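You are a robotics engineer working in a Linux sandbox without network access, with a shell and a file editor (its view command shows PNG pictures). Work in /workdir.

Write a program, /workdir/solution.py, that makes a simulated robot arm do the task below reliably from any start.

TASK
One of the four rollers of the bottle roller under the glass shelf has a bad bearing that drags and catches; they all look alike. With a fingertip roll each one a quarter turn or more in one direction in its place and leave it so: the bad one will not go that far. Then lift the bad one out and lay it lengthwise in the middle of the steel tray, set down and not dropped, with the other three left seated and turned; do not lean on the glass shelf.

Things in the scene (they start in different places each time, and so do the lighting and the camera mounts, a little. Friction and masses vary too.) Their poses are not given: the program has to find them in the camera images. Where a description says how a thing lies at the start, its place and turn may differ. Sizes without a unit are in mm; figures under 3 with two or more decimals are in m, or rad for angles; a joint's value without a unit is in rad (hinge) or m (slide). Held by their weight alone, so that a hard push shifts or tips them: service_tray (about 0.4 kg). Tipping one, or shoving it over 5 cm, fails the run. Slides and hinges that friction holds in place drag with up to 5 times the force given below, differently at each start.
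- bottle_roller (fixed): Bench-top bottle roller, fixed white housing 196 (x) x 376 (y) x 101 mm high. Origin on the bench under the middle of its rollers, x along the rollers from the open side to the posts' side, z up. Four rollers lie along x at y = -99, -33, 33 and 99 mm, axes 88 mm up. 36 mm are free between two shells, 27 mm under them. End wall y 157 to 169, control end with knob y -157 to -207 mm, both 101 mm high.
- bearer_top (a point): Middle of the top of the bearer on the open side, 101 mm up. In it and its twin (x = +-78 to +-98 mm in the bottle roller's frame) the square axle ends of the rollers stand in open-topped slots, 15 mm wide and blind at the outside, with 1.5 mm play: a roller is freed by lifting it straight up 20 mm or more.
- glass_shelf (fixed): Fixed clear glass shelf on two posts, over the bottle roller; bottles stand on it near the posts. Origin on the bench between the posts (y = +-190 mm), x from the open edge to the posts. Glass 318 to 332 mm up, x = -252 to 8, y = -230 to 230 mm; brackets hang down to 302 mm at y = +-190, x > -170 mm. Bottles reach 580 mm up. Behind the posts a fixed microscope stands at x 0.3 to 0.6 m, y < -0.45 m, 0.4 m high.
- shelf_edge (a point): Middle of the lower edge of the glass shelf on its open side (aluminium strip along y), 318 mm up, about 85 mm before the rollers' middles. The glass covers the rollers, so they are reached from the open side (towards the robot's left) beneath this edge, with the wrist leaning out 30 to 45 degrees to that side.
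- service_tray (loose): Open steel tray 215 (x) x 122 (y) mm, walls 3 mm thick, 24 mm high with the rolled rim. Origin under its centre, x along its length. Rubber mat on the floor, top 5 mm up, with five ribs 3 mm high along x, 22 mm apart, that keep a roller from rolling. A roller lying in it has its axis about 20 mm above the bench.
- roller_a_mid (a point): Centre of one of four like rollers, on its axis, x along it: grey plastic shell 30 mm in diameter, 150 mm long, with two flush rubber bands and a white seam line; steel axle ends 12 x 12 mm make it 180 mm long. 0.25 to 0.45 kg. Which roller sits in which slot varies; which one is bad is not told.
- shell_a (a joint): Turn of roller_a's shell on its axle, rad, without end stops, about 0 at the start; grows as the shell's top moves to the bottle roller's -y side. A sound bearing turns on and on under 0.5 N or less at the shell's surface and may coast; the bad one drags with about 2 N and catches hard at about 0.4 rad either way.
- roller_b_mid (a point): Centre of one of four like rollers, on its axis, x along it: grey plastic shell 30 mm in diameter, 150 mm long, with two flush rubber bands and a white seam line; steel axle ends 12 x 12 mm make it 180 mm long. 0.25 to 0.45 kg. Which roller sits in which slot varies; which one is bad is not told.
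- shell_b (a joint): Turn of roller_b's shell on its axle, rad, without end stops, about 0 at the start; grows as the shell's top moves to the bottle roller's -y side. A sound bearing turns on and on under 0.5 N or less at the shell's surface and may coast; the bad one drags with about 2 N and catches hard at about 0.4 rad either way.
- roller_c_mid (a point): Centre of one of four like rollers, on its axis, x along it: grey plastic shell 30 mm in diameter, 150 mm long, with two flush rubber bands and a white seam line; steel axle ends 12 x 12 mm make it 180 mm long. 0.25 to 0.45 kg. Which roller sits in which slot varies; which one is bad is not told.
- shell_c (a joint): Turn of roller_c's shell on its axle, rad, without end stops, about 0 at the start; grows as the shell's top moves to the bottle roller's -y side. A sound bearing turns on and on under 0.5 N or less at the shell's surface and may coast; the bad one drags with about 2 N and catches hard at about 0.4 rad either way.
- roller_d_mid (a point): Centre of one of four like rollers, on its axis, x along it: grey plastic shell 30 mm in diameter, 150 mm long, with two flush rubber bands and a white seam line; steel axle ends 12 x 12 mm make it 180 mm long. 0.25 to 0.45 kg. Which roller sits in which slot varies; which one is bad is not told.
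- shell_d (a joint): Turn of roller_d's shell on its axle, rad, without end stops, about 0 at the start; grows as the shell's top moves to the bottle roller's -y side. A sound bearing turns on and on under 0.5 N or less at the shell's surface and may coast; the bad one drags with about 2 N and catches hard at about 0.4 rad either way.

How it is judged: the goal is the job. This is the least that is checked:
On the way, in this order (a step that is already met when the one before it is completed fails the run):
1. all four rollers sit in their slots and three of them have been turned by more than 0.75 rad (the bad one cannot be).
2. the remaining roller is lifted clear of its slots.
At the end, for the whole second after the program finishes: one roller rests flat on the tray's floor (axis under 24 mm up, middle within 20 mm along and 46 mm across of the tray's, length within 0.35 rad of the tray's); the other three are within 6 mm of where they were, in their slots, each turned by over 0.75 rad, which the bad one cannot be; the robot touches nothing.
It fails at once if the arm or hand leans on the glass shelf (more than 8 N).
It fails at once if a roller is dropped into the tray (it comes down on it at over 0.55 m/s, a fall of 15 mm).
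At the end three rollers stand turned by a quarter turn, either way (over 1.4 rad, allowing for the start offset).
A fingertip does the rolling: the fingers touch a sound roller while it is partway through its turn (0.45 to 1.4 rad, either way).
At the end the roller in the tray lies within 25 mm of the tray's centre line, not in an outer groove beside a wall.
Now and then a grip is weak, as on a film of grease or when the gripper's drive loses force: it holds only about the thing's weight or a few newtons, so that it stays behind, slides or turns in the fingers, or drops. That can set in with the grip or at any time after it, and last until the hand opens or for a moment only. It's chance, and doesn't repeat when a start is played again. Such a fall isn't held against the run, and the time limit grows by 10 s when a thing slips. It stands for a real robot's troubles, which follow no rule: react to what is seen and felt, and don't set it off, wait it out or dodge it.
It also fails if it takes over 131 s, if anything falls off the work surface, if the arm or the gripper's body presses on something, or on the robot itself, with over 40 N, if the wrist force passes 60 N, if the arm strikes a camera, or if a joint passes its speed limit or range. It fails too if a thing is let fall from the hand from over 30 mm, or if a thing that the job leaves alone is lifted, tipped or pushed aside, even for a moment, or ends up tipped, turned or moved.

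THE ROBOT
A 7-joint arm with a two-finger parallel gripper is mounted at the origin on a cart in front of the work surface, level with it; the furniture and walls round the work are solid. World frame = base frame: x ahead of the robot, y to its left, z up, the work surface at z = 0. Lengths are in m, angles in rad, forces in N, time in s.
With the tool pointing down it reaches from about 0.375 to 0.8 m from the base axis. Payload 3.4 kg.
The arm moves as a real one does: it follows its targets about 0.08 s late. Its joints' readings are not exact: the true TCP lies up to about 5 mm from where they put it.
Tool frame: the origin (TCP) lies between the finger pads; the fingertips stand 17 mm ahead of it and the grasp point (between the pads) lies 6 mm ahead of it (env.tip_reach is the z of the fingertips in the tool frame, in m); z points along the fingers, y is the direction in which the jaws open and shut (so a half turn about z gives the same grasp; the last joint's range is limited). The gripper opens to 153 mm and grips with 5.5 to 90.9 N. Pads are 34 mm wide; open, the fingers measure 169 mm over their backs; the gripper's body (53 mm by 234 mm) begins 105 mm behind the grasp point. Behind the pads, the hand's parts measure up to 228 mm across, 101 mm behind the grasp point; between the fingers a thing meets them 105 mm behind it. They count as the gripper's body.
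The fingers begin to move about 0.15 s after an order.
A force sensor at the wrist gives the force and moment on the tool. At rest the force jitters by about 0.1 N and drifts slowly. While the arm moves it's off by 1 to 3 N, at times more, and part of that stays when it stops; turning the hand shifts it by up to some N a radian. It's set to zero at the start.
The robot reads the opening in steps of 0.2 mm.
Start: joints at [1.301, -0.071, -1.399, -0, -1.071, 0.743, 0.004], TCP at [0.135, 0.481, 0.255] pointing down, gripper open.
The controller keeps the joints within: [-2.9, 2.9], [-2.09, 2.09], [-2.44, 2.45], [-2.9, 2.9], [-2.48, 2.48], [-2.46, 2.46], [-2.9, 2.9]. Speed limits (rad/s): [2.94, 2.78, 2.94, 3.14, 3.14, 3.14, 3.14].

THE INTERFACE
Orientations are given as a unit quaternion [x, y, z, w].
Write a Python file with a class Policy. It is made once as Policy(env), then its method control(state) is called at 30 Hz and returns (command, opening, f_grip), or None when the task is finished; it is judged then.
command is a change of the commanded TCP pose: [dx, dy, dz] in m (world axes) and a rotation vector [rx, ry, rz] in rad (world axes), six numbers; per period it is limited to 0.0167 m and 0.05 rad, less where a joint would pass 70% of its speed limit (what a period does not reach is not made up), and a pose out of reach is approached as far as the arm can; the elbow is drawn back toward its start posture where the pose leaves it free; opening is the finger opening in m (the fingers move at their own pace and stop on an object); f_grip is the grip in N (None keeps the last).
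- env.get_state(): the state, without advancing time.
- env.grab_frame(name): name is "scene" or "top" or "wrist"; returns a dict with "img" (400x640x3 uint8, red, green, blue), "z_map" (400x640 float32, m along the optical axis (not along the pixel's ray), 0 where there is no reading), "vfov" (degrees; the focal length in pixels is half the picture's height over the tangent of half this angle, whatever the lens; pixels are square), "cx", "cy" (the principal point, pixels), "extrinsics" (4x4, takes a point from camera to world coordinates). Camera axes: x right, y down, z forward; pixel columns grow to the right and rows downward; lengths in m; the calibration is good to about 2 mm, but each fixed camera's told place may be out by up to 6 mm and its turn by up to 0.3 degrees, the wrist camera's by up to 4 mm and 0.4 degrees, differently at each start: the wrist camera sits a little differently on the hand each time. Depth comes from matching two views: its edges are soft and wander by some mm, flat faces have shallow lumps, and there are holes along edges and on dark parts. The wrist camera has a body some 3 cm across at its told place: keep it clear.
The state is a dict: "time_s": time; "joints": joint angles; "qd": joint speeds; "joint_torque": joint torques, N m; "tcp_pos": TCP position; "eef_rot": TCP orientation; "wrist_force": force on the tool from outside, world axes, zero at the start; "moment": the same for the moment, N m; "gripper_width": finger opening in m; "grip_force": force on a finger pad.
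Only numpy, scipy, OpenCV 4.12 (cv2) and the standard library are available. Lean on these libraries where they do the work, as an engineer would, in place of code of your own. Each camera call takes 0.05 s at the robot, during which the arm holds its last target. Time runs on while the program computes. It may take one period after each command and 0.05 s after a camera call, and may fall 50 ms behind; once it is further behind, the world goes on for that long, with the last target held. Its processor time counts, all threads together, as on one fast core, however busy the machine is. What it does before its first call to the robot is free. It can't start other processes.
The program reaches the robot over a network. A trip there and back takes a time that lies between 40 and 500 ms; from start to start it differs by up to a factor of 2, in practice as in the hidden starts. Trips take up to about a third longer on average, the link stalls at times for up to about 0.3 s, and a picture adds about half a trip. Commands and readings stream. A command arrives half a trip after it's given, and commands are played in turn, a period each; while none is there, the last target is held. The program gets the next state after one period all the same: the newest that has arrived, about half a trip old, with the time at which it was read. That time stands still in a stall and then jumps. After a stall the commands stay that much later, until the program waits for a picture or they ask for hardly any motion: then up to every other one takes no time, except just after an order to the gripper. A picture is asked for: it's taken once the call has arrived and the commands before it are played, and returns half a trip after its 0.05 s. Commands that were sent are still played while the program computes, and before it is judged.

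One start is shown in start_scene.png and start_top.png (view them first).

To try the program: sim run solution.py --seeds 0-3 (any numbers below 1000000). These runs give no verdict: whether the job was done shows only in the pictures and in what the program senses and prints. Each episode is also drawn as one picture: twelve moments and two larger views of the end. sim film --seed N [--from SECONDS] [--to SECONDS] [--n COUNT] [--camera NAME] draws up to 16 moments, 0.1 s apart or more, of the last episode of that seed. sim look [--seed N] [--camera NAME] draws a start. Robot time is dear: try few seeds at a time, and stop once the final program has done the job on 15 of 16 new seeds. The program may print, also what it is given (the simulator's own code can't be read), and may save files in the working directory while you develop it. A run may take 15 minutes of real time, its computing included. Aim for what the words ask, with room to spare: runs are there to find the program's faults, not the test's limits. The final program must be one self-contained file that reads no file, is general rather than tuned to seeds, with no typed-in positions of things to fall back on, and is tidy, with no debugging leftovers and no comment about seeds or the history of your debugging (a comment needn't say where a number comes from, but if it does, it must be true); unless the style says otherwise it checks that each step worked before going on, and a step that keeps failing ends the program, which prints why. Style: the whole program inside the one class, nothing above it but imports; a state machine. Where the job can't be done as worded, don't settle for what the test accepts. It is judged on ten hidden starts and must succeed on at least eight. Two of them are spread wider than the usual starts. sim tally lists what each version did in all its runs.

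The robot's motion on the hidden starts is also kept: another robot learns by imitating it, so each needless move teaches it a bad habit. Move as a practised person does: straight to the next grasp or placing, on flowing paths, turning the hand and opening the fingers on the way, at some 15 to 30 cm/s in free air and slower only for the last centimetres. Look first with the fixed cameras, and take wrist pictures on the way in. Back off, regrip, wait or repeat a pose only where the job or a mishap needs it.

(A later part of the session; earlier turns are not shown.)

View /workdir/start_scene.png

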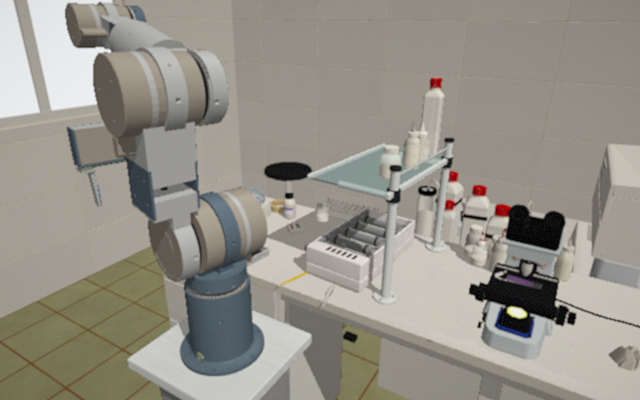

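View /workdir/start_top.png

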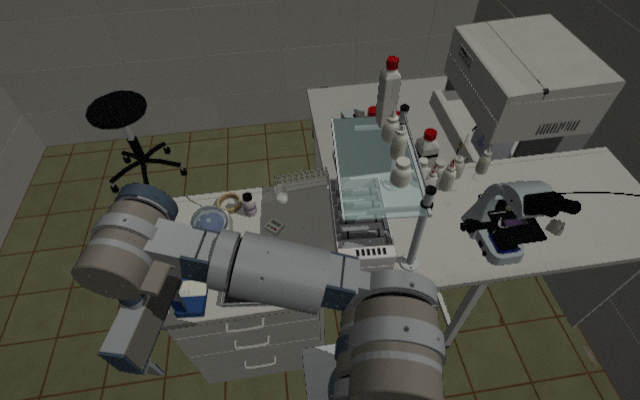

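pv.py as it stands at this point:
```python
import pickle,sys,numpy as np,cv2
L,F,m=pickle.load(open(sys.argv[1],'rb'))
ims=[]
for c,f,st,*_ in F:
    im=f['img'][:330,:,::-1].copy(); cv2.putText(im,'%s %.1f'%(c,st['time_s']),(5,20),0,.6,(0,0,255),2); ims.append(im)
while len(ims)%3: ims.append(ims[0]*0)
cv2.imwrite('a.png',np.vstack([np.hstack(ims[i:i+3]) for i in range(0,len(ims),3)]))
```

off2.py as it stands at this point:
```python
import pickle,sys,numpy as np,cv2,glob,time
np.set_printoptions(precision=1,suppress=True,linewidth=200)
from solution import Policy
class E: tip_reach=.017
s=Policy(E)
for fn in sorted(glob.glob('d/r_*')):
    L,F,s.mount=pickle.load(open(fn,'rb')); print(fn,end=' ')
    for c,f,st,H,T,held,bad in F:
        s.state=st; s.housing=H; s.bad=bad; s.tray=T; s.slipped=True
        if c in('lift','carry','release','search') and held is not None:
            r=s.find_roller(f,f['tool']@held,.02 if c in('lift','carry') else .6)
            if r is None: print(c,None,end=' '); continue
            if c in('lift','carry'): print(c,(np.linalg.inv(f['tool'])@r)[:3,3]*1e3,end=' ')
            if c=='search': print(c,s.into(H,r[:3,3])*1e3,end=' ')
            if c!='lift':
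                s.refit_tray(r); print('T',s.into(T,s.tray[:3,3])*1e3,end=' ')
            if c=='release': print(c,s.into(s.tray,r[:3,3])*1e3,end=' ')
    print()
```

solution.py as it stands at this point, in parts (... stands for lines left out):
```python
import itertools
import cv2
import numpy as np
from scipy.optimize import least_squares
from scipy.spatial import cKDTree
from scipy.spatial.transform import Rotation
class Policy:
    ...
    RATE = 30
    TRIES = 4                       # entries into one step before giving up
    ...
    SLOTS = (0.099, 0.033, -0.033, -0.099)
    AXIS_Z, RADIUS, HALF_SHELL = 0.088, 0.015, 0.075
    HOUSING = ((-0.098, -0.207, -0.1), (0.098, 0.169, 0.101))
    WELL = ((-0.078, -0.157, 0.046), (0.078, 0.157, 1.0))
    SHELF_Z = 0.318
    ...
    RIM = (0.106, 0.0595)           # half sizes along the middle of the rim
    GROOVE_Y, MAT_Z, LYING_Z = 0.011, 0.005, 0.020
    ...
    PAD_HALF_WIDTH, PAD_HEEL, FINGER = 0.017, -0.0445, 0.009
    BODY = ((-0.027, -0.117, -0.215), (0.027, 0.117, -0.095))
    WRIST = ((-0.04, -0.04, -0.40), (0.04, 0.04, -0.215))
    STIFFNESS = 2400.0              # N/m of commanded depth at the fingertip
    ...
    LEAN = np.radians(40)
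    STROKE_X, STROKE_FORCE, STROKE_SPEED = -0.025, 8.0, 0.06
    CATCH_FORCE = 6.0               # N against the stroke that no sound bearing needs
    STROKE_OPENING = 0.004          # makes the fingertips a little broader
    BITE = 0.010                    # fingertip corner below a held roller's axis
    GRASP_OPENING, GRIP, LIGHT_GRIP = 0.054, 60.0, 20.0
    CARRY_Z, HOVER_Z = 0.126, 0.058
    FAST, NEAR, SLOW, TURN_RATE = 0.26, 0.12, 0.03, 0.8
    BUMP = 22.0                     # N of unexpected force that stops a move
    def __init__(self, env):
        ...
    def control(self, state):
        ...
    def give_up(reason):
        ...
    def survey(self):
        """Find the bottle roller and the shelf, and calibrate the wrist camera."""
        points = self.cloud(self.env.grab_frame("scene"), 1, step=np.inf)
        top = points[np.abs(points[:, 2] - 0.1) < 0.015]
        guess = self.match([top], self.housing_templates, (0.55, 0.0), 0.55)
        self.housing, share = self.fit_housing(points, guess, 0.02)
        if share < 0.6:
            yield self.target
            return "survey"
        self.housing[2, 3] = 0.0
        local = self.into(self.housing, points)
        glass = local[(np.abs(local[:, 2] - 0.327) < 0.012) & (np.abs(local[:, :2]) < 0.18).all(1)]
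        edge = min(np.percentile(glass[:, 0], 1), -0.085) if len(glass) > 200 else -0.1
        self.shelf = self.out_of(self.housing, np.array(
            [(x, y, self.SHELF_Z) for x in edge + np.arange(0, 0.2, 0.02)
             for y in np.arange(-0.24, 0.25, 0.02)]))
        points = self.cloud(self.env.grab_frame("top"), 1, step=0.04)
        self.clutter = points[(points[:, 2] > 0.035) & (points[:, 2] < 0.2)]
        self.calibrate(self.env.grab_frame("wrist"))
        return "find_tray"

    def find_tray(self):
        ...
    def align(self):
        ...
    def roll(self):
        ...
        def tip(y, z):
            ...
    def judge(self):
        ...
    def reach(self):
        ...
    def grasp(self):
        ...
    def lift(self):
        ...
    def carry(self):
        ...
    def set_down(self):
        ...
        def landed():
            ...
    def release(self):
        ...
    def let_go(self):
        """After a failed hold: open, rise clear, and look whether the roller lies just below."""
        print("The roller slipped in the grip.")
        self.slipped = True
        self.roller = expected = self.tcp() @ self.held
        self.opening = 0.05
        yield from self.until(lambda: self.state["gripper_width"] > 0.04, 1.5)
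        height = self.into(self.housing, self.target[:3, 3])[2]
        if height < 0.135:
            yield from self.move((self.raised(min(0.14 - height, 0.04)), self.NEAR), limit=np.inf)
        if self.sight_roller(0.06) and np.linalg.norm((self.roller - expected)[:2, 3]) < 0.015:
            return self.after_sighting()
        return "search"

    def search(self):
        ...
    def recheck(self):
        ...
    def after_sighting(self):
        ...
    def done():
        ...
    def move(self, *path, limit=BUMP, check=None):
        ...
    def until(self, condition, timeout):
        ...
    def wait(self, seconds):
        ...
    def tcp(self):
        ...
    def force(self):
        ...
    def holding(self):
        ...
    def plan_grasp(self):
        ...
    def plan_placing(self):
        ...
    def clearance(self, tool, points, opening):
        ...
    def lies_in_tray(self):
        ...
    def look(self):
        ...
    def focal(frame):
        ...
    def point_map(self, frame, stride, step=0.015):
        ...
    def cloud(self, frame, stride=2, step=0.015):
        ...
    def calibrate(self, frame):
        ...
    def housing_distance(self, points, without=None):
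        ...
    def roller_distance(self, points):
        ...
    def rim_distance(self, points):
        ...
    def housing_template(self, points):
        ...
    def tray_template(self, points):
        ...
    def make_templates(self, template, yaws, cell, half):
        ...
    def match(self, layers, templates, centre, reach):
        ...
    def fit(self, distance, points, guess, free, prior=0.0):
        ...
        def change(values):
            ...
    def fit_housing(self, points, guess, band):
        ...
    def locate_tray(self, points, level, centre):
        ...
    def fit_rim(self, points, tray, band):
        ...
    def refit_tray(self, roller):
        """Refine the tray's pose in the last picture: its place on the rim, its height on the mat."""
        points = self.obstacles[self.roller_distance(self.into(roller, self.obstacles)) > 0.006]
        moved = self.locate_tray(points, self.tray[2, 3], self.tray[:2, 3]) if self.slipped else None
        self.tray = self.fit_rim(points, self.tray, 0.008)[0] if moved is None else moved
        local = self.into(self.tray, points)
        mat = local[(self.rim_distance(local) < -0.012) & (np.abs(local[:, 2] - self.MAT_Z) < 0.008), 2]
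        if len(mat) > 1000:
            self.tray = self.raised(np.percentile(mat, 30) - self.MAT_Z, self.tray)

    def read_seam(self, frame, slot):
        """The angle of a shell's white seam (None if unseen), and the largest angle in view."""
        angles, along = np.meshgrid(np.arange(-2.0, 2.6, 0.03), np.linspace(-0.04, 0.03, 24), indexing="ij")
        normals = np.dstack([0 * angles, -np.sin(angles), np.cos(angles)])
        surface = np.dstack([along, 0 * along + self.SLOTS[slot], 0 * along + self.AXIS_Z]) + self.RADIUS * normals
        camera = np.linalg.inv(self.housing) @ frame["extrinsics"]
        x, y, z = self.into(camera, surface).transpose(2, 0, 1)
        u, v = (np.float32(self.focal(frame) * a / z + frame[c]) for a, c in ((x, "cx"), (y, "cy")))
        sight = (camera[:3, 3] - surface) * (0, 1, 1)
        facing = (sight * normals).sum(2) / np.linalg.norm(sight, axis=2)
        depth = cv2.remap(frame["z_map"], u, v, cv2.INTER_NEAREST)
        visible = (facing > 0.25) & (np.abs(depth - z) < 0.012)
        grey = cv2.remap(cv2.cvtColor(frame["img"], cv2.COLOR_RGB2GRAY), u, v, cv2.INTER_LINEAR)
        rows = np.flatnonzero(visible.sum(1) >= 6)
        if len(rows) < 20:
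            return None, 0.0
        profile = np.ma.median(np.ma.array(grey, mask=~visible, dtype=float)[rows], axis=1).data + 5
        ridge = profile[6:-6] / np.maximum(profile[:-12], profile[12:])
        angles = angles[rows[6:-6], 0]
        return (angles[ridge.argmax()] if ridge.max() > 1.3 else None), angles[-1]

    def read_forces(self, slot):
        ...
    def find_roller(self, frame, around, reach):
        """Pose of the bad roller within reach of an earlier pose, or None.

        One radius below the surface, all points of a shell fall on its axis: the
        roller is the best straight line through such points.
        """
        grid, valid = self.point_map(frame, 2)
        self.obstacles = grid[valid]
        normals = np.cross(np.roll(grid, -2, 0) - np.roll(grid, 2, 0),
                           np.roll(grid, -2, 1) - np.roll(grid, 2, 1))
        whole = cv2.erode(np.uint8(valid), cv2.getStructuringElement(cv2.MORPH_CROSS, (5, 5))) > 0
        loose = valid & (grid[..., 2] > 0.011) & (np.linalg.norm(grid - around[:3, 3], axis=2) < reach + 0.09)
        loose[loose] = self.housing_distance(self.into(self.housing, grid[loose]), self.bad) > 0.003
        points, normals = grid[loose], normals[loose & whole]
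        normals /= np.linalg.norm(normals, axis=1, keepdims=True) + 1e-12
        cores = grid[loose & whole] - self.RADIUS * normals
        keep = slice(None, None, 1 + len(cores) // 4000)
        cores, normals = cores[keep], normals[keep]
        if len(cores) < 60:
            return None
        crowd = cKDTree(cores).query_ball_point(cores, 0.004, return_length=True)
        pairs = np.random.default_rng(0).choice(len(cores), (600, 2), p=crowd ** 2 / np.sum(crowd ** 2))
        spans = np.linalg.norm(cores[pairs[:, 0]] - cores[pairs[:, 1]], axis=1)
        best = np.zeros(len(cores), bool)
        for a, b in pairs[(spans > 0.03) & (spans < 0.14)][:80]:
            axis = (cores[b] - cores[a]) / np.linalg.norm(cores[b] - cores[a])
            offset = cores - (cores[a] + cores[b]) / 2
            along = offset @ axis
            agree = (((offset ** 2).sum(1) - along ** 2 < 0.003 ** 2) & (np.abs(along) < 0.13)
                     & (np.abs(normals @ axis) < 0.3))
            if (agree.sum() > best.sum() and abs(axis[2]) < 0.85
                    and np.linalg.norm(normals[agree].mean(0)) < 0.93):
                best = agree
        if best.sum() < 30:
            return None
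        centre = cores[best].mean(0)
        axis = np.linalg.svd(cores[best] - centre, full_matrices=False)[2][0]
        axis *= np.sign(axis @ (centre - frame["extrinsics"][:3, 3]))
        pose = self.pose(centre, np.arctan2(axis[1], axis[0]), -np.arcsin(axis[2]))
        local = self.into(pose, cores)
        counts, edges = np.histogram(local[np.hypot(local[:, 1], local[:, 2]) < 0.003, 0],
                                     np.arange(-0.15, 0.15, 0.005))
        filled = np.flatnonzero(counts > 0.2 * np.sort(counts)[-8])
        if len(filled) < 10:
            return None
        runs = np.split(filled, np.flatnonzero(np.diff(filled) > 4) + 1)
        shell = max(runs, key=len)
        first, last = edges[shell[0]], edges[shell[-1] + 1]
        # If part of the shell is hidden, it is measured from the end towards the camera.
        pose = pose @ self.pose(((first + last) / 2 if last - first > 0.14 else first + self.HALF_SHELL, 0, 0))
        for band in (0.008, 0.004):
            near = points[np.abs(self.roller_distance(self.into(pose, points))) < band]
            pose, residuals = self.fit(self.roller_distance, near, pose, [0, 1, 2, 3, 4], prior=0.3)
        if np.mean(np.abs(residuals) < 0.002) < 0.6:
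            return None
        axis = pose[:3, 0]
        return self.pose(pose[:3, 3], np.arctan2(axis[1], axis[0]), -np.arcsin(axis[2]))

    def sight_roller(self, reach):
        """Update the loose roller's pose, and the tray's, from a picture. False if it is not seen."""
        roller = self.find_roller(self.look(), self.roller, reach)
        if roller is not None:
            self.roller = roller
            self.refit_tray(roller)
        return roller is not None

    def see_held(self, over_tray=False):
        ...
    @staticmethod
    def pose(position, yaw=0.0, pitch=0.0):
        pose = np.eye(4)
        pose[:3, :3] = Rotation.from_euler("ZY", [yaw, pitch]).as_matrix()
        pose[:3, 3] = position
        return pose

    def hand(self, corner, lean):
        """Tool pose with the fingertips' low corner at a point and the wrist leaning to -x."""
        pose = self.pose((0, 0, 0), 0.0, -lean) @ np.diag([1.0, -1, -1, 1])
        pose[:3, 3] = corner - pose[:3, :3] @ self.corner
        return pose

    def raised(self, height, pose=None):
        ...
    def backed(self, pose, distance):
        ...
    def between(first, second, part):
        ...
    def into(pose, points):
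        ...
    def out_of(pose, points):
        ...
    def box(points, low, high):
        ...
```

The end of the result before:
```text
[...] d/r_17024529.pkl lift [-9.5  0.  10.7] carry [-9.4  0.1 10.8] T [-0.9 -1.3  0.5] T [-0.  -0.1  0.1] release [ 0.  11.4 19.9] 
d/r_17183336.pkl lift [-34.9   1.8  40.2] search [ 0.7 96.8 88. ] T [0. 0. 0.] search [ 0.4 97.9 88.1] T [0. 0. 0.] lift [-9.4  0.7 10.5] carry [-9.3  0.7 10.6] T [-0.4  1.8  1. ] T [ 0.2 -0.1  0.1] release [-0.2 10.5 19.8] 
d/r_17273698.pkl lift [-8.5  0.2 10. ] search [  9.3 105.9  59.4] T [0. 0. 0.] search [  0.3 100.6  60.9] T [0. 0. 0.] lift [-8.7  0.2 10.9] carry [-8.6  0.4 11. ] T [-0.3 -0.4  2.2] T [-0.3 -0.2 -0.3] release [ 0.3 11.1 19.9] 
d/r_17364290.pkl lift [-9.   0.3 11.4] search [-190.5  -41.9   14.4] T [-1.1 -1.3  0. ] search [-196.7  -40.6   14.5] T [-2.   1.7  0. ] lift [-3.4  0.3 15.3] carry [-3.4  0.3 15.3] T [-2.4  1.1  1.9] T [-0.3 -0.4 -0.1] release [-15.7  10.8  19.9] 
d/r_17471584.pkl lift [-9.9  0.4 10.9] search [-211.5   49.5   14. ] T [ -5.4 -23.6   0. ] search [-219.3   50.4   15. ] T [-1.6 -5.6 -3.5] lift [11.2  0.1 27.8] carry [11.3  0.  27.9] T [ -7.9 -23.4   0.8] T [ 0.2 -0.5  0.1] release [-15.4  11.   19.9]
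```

```bash
cd /workdir; sed 's/^        filled = /        print(counts)\n&/; s/^        for band in (0.008/        print(first,last)\n&/' solution.py > soltmp.py; sed "s/from solution/from soltmp/; s#sorted(glob.glob('d/r_\*'))#sorted(glob.glob('d/r_*'))[-2:]#" off2.py > off3.py; python3 off3.py
```

```text
d/r_17364290.pkl [  0   0   0   0   0   0   0   0   0   0   0   0   0   0   0   0   0   0   0   0  39 107 132 135 115 116  68  78  80  72  60  42  57  52  51  35  32  32  34  34  28  23  20  24  23  20  16   2   0
   0   0   0   0   0   0   0   0   0   0]
-0.049999999999999906 0.08500000000000021
lift [-9.   0.3 11.4] [ 0  0  0  0  0  0  0  0  0  0  0  0  0  1  0  0  2  1 10 57 54 56 45 42 30 39 32 32 33 31 25 17 27 23 27 18 25 26 21 15 17 20 18 25 12 11 15  0  0  0  0  0  0  0  0  0  0  0  0]
-0.059999999999999915 0.08500000000000021
search [-190.5  -41.9   14.4] T [-1.1 -1.3  0. ] [ 0  0  0  0  0  0  0  0  0  0  0  0  1  0  0  1  4  6 12 81 99 68 71 50 45 53 37 38 49 51 45 39 40 33 32 33 22 25 24 20 23 27 24 33 27 24  9  0  0  0  0  0  0  0  0  0  0  0  0]
-0.059999999999999915 0.08000000000000021
search [-196.7  -40.6   14.5] T [-2.   1.7  0. ] [  0   0   0   0   0   0   0   0   0   0   0   0   0   0   0   0   0   0   0   0   4  79 137 135  71  76  64  74  72  55  51  53  61  51  42  43  42  35  36  29  21  34  26  30   6   0   0   0   0
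   0   0   0   0   0   0   0   0   0   0]
-0.0449999999999999 0.0700000000000002
lift [-3.4  0.3 15.3] [ 0  0  0  0  0  0  0  0  0  0  0  0  0  0  0  0  0  0  0  0  0 36 65 73 35 51 36 36 39 27 24 28 23 27 16 14 18 15 19 17 13 15 10 12 10  1  0  0  0  0  0  0  0  0  0  0  0  0  0]
-0.0449999999999999 0.0750000000000002
carry [-3.4  0.3 15.3] T [-2.4  1.1  1.9] [ 0  0  0  0  0  0  0  0  0  0  0  0  0  0  9  0  0 10 27 40 40 28 25 25 26 25 25 23 20 24 24 20 20 15 16 17 18 17 17 14 13 12 14 16 13 10  3  0  0  0  0  0  0  0  0  0  0  0  0]
-0.07999999999999993 0.08000000000000021
T [-0.3 -0.4 -0.1] release [-15.7  10.8  19.9] 
d/r_17471584.pkl [  0   0   0   0   0   0   0   0   0   0   0   0   0   0   0   0   0   0   0   0   5  87 180 149 100 150  74  84  86  81  61  61  62  58  52  38  49  54  34  47  37  26  29  29  26   7   0   0   0
   0   0   0   0   0   0   0   0   0   0]
-0.0449999999999999 0.0750000000000002
lift [-9.9  0.4 10.9] [ 0  0  0  0  0  0  0  0  0  0  0  0  0  0  0  0  0  0  0  7 35 63 39 34 44 34 33 26 31 31 38 28 36 26 15 32 31 25 24 34 19 14  4  0  0  0  0  0  0  0  0  0  0  0  0  0  0  0  0]
-0.05499999999999991 0.06000000000000019
search [-211.5   49.5   14. ] T [ -5.4 -23.6   0. ] [ 0  0  0  0  0  0  0  0  0  0  0  0  0  0  0  0  0  6 13 29 14 17 13 11 16 13 11 10 11 11 10  7 11  9 12  6 10  8  6  8  7  7  8  7  4  2  0  0  0  0  0  0  0  0  0  0  0  0  0]
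-0.06499999999999992 0.0750000000000002
search [-219.3   50.4   15. ] T [-1.6 -5.6 -3.5] [ 0  0  0  0  0  0  0  0  0  0  0  0  0  0  0  0  0  0  0  0  0  0 17 34 62 52 40 39 28 28 29 27 21 21 14 18 17  9 14 14 12  2  2  0  0  0  0  0  0  0  0  0  0  0  0  0  0  0  0]
-0.0399999999999999 0.05500000000000019
lift [11.2  0.1 27.8] [  0   0   0   0   0   0   0   0   0   0   0   0   0   0   0   0   0   0   0   0   0   0  31  96 127  79 103  61  50  50  41  44  42  43  35  45  38  28  36  28  25   2   0   0   0   0   0   0   0
   0   0   0   0   0   0   0   0   0   0]
-0.0399999999999999 0.05500000000000019
carry [11.3  0.  27.9] T [ -7.9 -23.4   0.8] [ 0  0  0  0  0  0  0  0  0  0  0  0  0  0  2  5  0  0 20 45 34 24 34 22 29 22 19 24 20 23 22 14 12 17 16 15 11 15 15 13 14 12 12 12  9 10  5  0  0  0  0  0  0  0  0  0  0  0  0]
-0.07499999999999993 0.08500000000000021
T [ 0.2 -0.5  0.1] release [-15.4  11.   19.9]
```

```bash
cd /workdir; python3 - <<'E'
s=open('solution.py').read()
def R(a,b):
    global s
    assert s.count(a)==1,a
    s=s.replace(a,b)
def B(a,z,b):
    global s
    i=s.index(a); j=s.index(z,i); s=s[:i]+b+s[j:]
B('        axis *= np.sign(axis @ (centre','        axis = pose[:3, 0]\n','''        if np.ptp(cores[best] @ axis) < 0.05:
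            return None
        return self.fit_roller(points, self.along(centre, axis))

    def fit_roller(self, points, pose):
        """Slide a roller along its axis until shell and ends match the points, then refine it."""
        local = self.into(pose, points)
        local = local[np.hypot(local[:, 1], local[:, 2]) < self.RADIUS + 0.004]

        def agreement(shift):
            distance = self.roller_distance(local - (shift, 0, 0))
            return np.exp(-(distance / 0.002) ** 2).sum() - np.sum(distance < -0.004)

        pose = pose @ self.pose((max(np.arange(-0.06, 0.06, 0.002), key=agreement), 0, 0))
        near = points[np.abs(self.roller_distance(self.into(pose, points))) < 0.005]
        if len(near) < 100:
            return None
        pose, residuals = self.fit(self.roller_distance, near, pose, [0, 1, 2, 3, 4], prior=0.3)
''')
B('        axis = pose[:3, 0]\n','    def sight_roller','''        return self.along(pose[:3, 3], pose[:3, 0]) if np.mean(np.abs(residuals) < 0.002) > 0.6 else None

''')
R('''    def hand(self''','''    def along(self, position, axis):
        """The pose whose x is the axis and whose y is level."""
        return self.pose(position, np.arctan2(axis[1], axis[0]), -np.arcsin(axis[2]))

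    def hand(self''')
R('''        self.tray = self.fit_rim(points, self.tray, 0.008)[0] if moved is None else moved
''','''        tray, rim = self.fit_rim(points, self.tray if moved is None else moved, 0.008)
        if len(rim) < 300:
            return
        self.tray = tray
''')
open('solution.py','w').write(s)
E
python3 off2.py
```

```text
d/r_16554557.pkl lift [-9.4  0.4 11.6] carry [-9.4  0.4 11.7] T [-1.5  0.9  1.4] T [-0.  -0.4  1.4] release [  0.8 -10.8  19.8] 
d/r_16556928.pkl lift [-9.   0.3 11.1] carry [-9.   0.3 11.2] T [-0.5  1.4  1.5] T [ 0.2 -0.2  1.6] release [ 0.2 10.7 19.9] 
d/r_16756123.pkl lift [-9.4  0.5 11.3] carry [-9.3  0.5 11.4] T [-1.8  1.2  1.8] T [ 1.1 -0.2  0. ] release [-0.9 10.6 19.9] 
d/r_16756606.pkl lift [-8.5  0.2 10.7] carry [-8.5  0.2 10.7] T [-1.3  0.3  1. ] T [-0.2 -0.2 -0. ] release [ 0.1 11.2 19.9] 
d/r_16895053.pkl lift [-8.8  0.3 11.6] carry [-8.8  0.3 11.7] T [-1.2  0.5  0.8] T [ 0.1 -0.4  0. ] release [-0.2 11.3 19.8] 
d/r_16901424.pkl lift [-9.2  0.7 11.6] carry [-9.2  0.4 11.6] T [-2.1  0.1  0.6] T [ 1.  -0.2  0.1] release [-1.  10.5 19.8] 
d/r_16912103.pkl lift [-9.   0.5 11.4] carry [-9.   0.4 11.4] T [-1.7  0.7  1. ] T [ 1.  -0.3  0.1] release [-1.1 10.6 19.8] 
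d/r_16937065.pkl lift [-9.5  0.4 10.7] carry [-9.4  0.3 10.7] T [-2.1 -0.3  0.5] T [ 1.  -0.2  0.1] release [-0.9 10.8 19.9] 
d/r_16990014.pkl lift [-9.   0.1 11.5] carry [-9.   0.2 11.5] T [-1.8 -0.   0.6] T [ 0.7 -0.   0. ] release [-0.7 11.3 19.9] 
d/r_16997090.pkl lift [-8.5  0.4 11.5] carry [-8.4  0.3 11.5] T [-0.7 -0.1  1.5] T [ 0.7 -0.4 -0.1] release [-1.  11.3 19.7] 
d/r_17004223.pkl lift [-9.3  0.7 11.6] carry [-9.3  0.6 11.7] T [-0.6  1.   1.4] T [ 0.1 -0.2  0. ] release [  0.1 -10.8  19.9] 
d/r_17024529.pkl lift [-9.5  0.  10.7] carry [-9.4  0.1 10.8] T [-0.9 -1.3  0.5] T [-0.  -0.1  0.1] release [ 0.  11.4 19.9] 
d/r_17183336.pkl lift [-34.8   1.8  40.2] search [ 0.7 96.8 88. ] T [0. 0. 0.] search [ 0.4 97.9 88.1] T [0. 0. 0.] lift [-9.4  0.7 10.5] carry [-9.3  0.7 10.6] T [-0.4  1.8  1. ] T [ 0.1 -0.2  0.1] release [-0.1 10.5 19.8] 
d/r_17273698.pkl lift [-8.6  0.1 10. ] search [  3.3 101.9  59.4] T [0. 0. 0.] search [  3.  102.5  60.9] T [0. 0. 0.] lift [-8.7  0.2 10.9] carry [-8.6  0.3 11. ] T [-0.3 -0.4  2.2] T [-0.3 -0.2 -0.3] release [ 0.3 11.1 19.9] 
d/r_17364290.pkl lift [-9.   0.3 11.3] search [-190.5  -41.9   14.4] T [-1.1 -1.3  0. ] search [-190.6  -41.5   14.5] T [-2.   1.5  0. ] lift [-3.3  0.3 15.3] carry [-3.3  0.3 15.4] T [-2.4  1.1  1.9] T [-0.4 -0.5 -0.1] release [ 0.1 11.  19.8] 
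d/r_17471584.pkl lift [-9.9  0.5 10.9] search [-211.6   49.5   14. ] T [ -5.4 -23.6   0. ] search [-212.8   49.5   15. ] T [-1.6 -5.6 -3.5] lift [11.2  0.1 27.8] carry [11.3  0.  27.9] T [ -7.9 -23.5   0.8] T [ 0.2 -0.5  0.1] release [ 0.1 11.3 20. ]
```

```bash
cd /workdir; i=0; for c in "s.cur=='carry'" "x<-0.02" "x<-0.05" "x<-0.26"; do i=$((i+1)); (cat solution.py dbg.txt inj.txt; echo "COND=\"$c\"") > inj$i.py;  sim run inj$i.py --seeds $((15+i)) | cut -c1-220; done
```

```text
seed 16: ran (35.12 s, 0.57 s of it while the program computed)
  peaks (forces smoothed over 0.04 s; joint_speed as a share of its limit): {'wrist_N': 13.9, 'joint_speed': 0.28}
  printed:
    0.0 find_tray | 4.0 align | H [ 0.5555 -0.1271] -1.53 edge -0.087 tray [0.4404 0.2988 0.0015] -1.41 err [ 3.0663 -0.5968 -2.3506]
    6.6 roll | f0 8.1/2.4 f1 8.8/3.2 f2 7.7/8.9 f3 7.3/2.7 14.4 judge | 
     turn [inf inf 0.3 inf] drag [2.4 3.2 8.9 2.7] start [0.01 0.04 0.07 0.04] z 0.0995
    The roller at y = -0.033 m caught.
    14.4 reach | 16.0 grasp | 16.6 lift | held [-8.7173  0.     11.0505] lean 43.0 w 0.0290 F [-1.3  0.6  3.8] tray [0.4404 0.2988]
    18.0 carry | held [-9.1214  0.     11.1544] lean 42.7 w 0.0290 F [ 1.4  0.6 -0.2] tray [0.4404 0.2988]
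    INJECT -0.0 -0.033 0.126
    18.7 let_go | The roller slipped in the grip.
    20.0 search | in tray [438.4022  10.282   89.3863] [ 0.9937 -0.1122  0.0043]
    23.2 reach | roller [ 0.0003 -0.0337  0.0878] [1.     0.002  0.0043]
    24.6 grasp | 25.3 lift | held [-8.7173  0.     11.0505] lean 43.0 w 0.0290 F [0.9 0.1 3. ] tray [0.4404 0.2988]
    26.7 carry | held [-9.189   0.     10.2229] lean 42.9 w 0.0290 F [1.  0.2 0.1] tray [0.4404 0.2988]
    30.2 set_down | held [-9.1854  0.     10.2803] lean 42.9 w 0.0290 F [ 1.   0.2 -1.2] tray [0.4406 0.3006]
    31.7 release | F [1.6 1.1 3.6] cmd in tray [-0.  11.  19.3] clear 0.013
    in tray [-0.4554 11.1535 20.0994] [1.     0.0033 0.0029]
    Done: the bad roller lies in the tray and the other three are turned.
    d/r_17819880.pkl
seed 16 drawn, picture: /workdir/pics/film_26_16.png
1 run
seed 17: ran (41.21 s, 0.56 s of it while the program computed)
  peaks (forces smoothed over 0.04 s; joint_speed as a share of its limit): {'wrist_N': 15.56, 'joint_speed': 0.29}
  printed:
    0.0 find_tray | 4.3 align | H [ 0.5811 -0.1363] -1.55 edge -0.085 tray [0.4697 0.2374 0.0019] -1.59 err [-1.261  -0.647  -2.7783]
    7.1 roll | f0 7.5/8.0 f1 9.8/2.7 f2 7.5/2.1 f3 7.1/2.0 14.9 judge | 
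     turn [0.39  inf  inf  inf] drag [8.  2.7 2.1 2. ] start [-0.08 -0.02  0.13 -0.02] z 0.1001
    The roller at y = +0.099 m caught.
    14.9 reach | 17.0 grasp | 17.8 lift | held [-8.7173  0.     11.0505] lean 43.0 w 0.0290 F [-1.5 -1.4 -0.7] tray [0.4697 0.2374]
    19.2 carry | held [-8.5581  0.     10.5436] lean 42.8 w 0.0290 F [-0.6 -1.4 -4.8] tray [0.4697 0.2374]
    INJECT -0.025 0.099 0.126
    20.3 let_go | The roller slipped in the grip.
    21.6 search | in tray [285.5141 171.7484 117.5906] [0.9972 0.0741 0.0056]
    25.0 reach | roller [-0.0909  0.0584  0.1164] [0.9994 0.0335 0.0056]
    26.4 grasp | 27.1 lift | held [-9.04    0.     10.6251] lean 40.0 w 0.0290 F [-0.7 -0.5 -0.7] tray [0.4697 0.2374]
    28.2 carry | held [-8.8738  0.     10.585 ] lean 40.0 w 0.0290 F [-0.5 -1.3 -3.9] tray [0.4697 0.2374]
    31.2 set_down | held [-8.8437  0.     10.6424] lean 40.0 w 0.0290 F [-0.1 -1.2 -3.4] tray [0.4698 0.2387]
    32.8 release | F [-0.5  0.3 -0. ] cmd in tray [ 0.  11.  19.3] clear 0.043
    in tray [-0.5527 11.0335 20.0431] [ 1.     -0.0016  0.002 ]
    34.6 recheck | 39.5 judge | 
     turn [0.39  inf  inf  inf] drag [8.  2.7 2.1 2. ] start [-0.08 -0.02  0.13 -0.02] z 0.1001
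    Done: the bad roller lies in the tray and the other three are turned.
    d/r_17920334.pkl
seed 17 drawn, picture: /workdir/pics/film_27_17.png
1 run
seed 18: ran (36.28 s, 0.92 s of it while the program computed)
  peaks (forces smoothed over 0.04 s; joint_speed as a share of its limit): {'wrist_N': 16.11, 'joint_speed': 0.22}
  printed:
    0.0 find_tray | 4.3 align | H [ 0.582  -0.1175] -1.63 edge -0.092 tray [0.4277 0.2693 0.0024] -1.59 err [ 3.279  -1.8232 -2.755 ]
    7.1 roll | f0 7.5/1.1 f1 7.8/3.3 f2 7.1/1.8 f3 10.7/13.4 14.8 judge | 
     turn [ inf  inf  inf 0.21] drag [ 1.1  3.3  1.8 13.4] start [-0.05  0.01  0.04  0.07] z 0.0991
    The roller at y = -0.099 m caught.
    14.9 reach | 16.2 grasp | 16.9 lift | held [-8.7173  0.     11.0505] lean 43.0 w 0.0293 F [-1.4 -2.8  1.3] tray [0.4277 0.2693]
    18.4 carry | held [-9.0405  0.     11.51  ] lean 42.9 w 0.0290 F [-0.6 -2.3 -3.2] tray [0.4277 0.2693]
    INJECT -0.054 -0.099 0.125
    19.6 let_go | The roller slipped in the grip.
    20.9 search | in tray [200.3591  35.4298  15.0077] [ 0.9966 -0.0825  0.0006]
    24.2 reach | roller [-0.1883 -0.1183  0.0144] [0.9998 0.0184 0.0006]
    25.6 grasp | 26.4 lift | held [-9.04   -0.     10.6251] lean 40.0 w 0.0290 F [-0.3 -3.   0.3] tray [0.429  0.2798]
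    28.8 carry | held [-9.0085  0.     10.5498] lean 39.9 w 0.0290 F [-0.5 -2.6 -3.2] tray [0.429  0.2798]
    31.2 set_down | held [-8.9741  0.     10.6408] lean 40.0 w 0.0290 F [-1.7 -3.6 -2.7] tray [0.4279 0.2808]
    32.8 release | F [-0.1 -1.7 -0. ] cmd in tray [-0.  11.  19.3] clear 0.030
    in tray [-0.4485 10.9701 19.942 ] [1.     0.0073 0.001 ]
    Done: the bad roller lies in the tray and the other three are turned.
    d/r_17991816.pkl
seed 18 drawn, picture: /workdir/pics/film_28_18.png
1 run
seed 19: ran (47.2 s, 0.51 s of it while the program computed)
  peaks (forces smoothed over 0.04 s; joint_speed as a share of its limit): {'wrist_N': 14.36, 'joint_speed': 0.7}
  printed:
    0.0 find_tray | 3.8 align | H [ 0.5843 -0.0852] -1.64 edge -0.085 tray [0.3871 0.2958 0.0017] -1.53 err [ 1.6472  0.8573 -0.5281]
    6.4 roll | f0 9.3/1.6 f1 8.9/2.3 f2 8.4/9.7 f3 8.1/2.9 14.0 judge | 
     turn [ inf  inf 0.33  inf] drag [1.6 2.3 9.7 2.9] start [0.01 0.07 0.01 0.13] z 0.1002
    The roller at y = -0.033 m caught.
    14.0 reach | 15.6 grasp | 16.2 lift | held [-8.7173  0.     11.0505] lean 43.0 w 0.0290 F [-0.3  0.  -1.1] tray [0.3871 0.2958]
    17.5 carry | held [-8.0753  0.     11.5796] lean 43.1 w 0.0290 F [-0.9 -0.1 -3.9] tray [0.3871 0.2958]
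    INJECT -0.265 -0.146 0.104
    20.0 let_go | The roller slipped in the grip.
    21.9 search | in tray [-103.6785  301.2966   92.5269] [ 0.2138 -0.9746  0.0672]
    32.0 reach | roller [-0.507   0.0612  0.0916] [ 0.3152 -0.9466  0.0672]
    34.2 grasp | 35.5 let_go | The roller slipped in the grip.
    37.3 search | Stopped: the roller fell and cannot be found
    d/r_18116850.pkl
seed 19 drawn, picture: /workdir/pics/film_29_19.png
1 run
```

```bash
cd /workdir; python3 pv.py d/r_18116850.pkl;python3 -c "
import cv2;cv2.imwrite('a.png',cv2.imread('a.png')[330:])"; sim film --seed 19 --from 19.2 --to 22 --n 12
```

View /workdir/a.png

```text
picture: /workdir/pics/part_0_19.png
```

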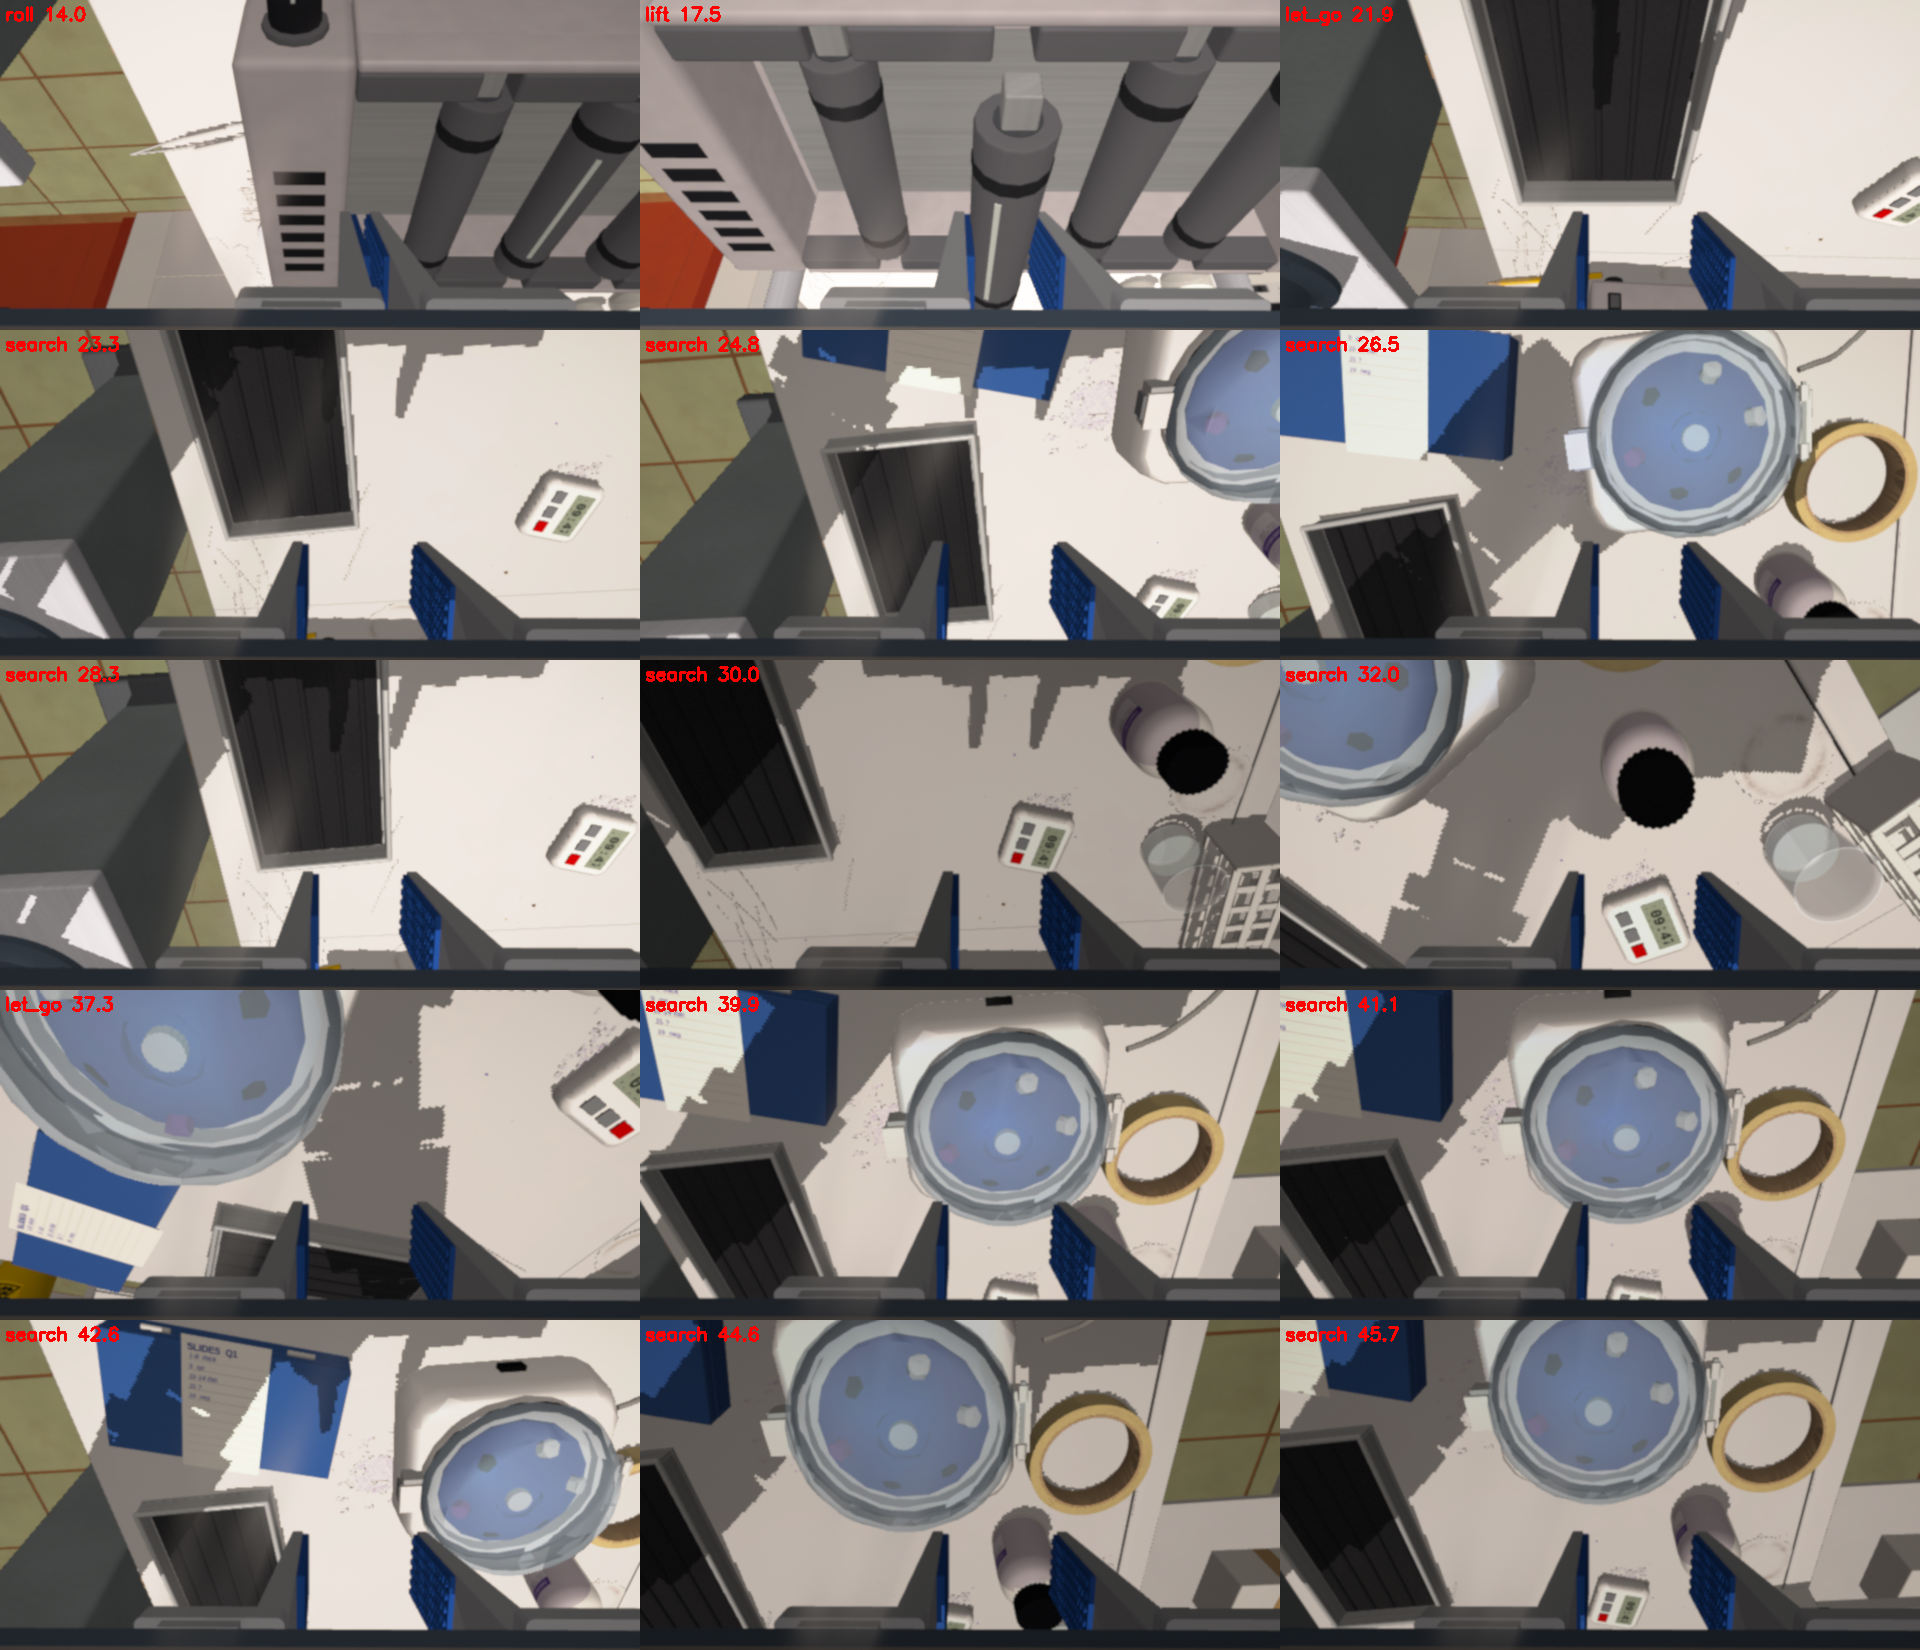

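```bash
cd /workdir; python3 - <<'E'
s=open('solution.py').read()
def R(a,b):
    global s
    assert s.count(a)==1,a
    s=s.replace(a,b)
R('''        self.clutter = points[(points[:, 2] > 0.035) & (points[:, 2] < 0.2)]
''','''        self.clutter = points[(points[:, 2] > 0.035) & (points[:, 2] < 0.2)
                              & (self.into(self.housing, points)[:, 0] < -0.14)]
''')
R('''        if len(cores) < 60:
''','''        if self.slipped and not self.holding():
            new = np.isinf(cKDTree(self.clutter).query(cores, distance_upper_bound=0.022)[0])
            cores, normals = cores[new], normals[new]
        if len(cores) < 60:
''')
R("[:2, 3]) < 0.015:","[:2, 3]) < 0.04:")
open('solution.py','w').write(s)
E
sed 's/^        angles = angles\[rows/        self.rm=ridge.max()\n&/' solution.py > soltmp.py
cat > off4.py <<'E'
import pickle,sys,numpy as np,cv2,glob,time
np.set_printoptions(precision=2,suppress=True,linewidth=200)
from soltmp import Policy
class E: tip_reach=.017
s=Policy(E); A=[];B=[];C=[];S=[]
for fn in sorted(glob.glob('d/r_*'))[2:]:
    L,F,s.mount=pickle.load(open(fn,'rb')); s.housing=F[-1][3]; bad=F[-1][6]
    for k in range(4): s.read_seam(F[1][1],k); A.append(s.rm)
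    for f,ks in((F[2][1],(0,1)),([x for x in F if x[0]=='roll'][1][1],(2,3))):
        for k in ks:
            r=s.read_seam(f,k); (B if k==bad else C).append(s.rm); S.append(r[1])
print('start',np.sort(A)[:12]);print('bad',np.sort(B));print('sound',np.sort(C)[-12:]); print(np.reshape(S,(-1,4)).min(0))
E
python3 off4.py
```

View /workdir/pics/part_0_19.png

```text
start [1.45 1.49 1.49 1.51 1.52 1.53 1.54 1.55 1.56 1.57 1.57 1.59]
bad [1.63 1.65 1.65 1.67 1.74 1.77 1.77 1.79 1.8  1.81 1.82 1.84 1.84 1.92 1.93 1.97 2.01 2.01]
sound [1.01 1.01 1.01 1.02 1.02 1.02 1.02 1.02 1.02 1.02 1.03 1.03]
[1.69 1.21 1.63 1.21]
```

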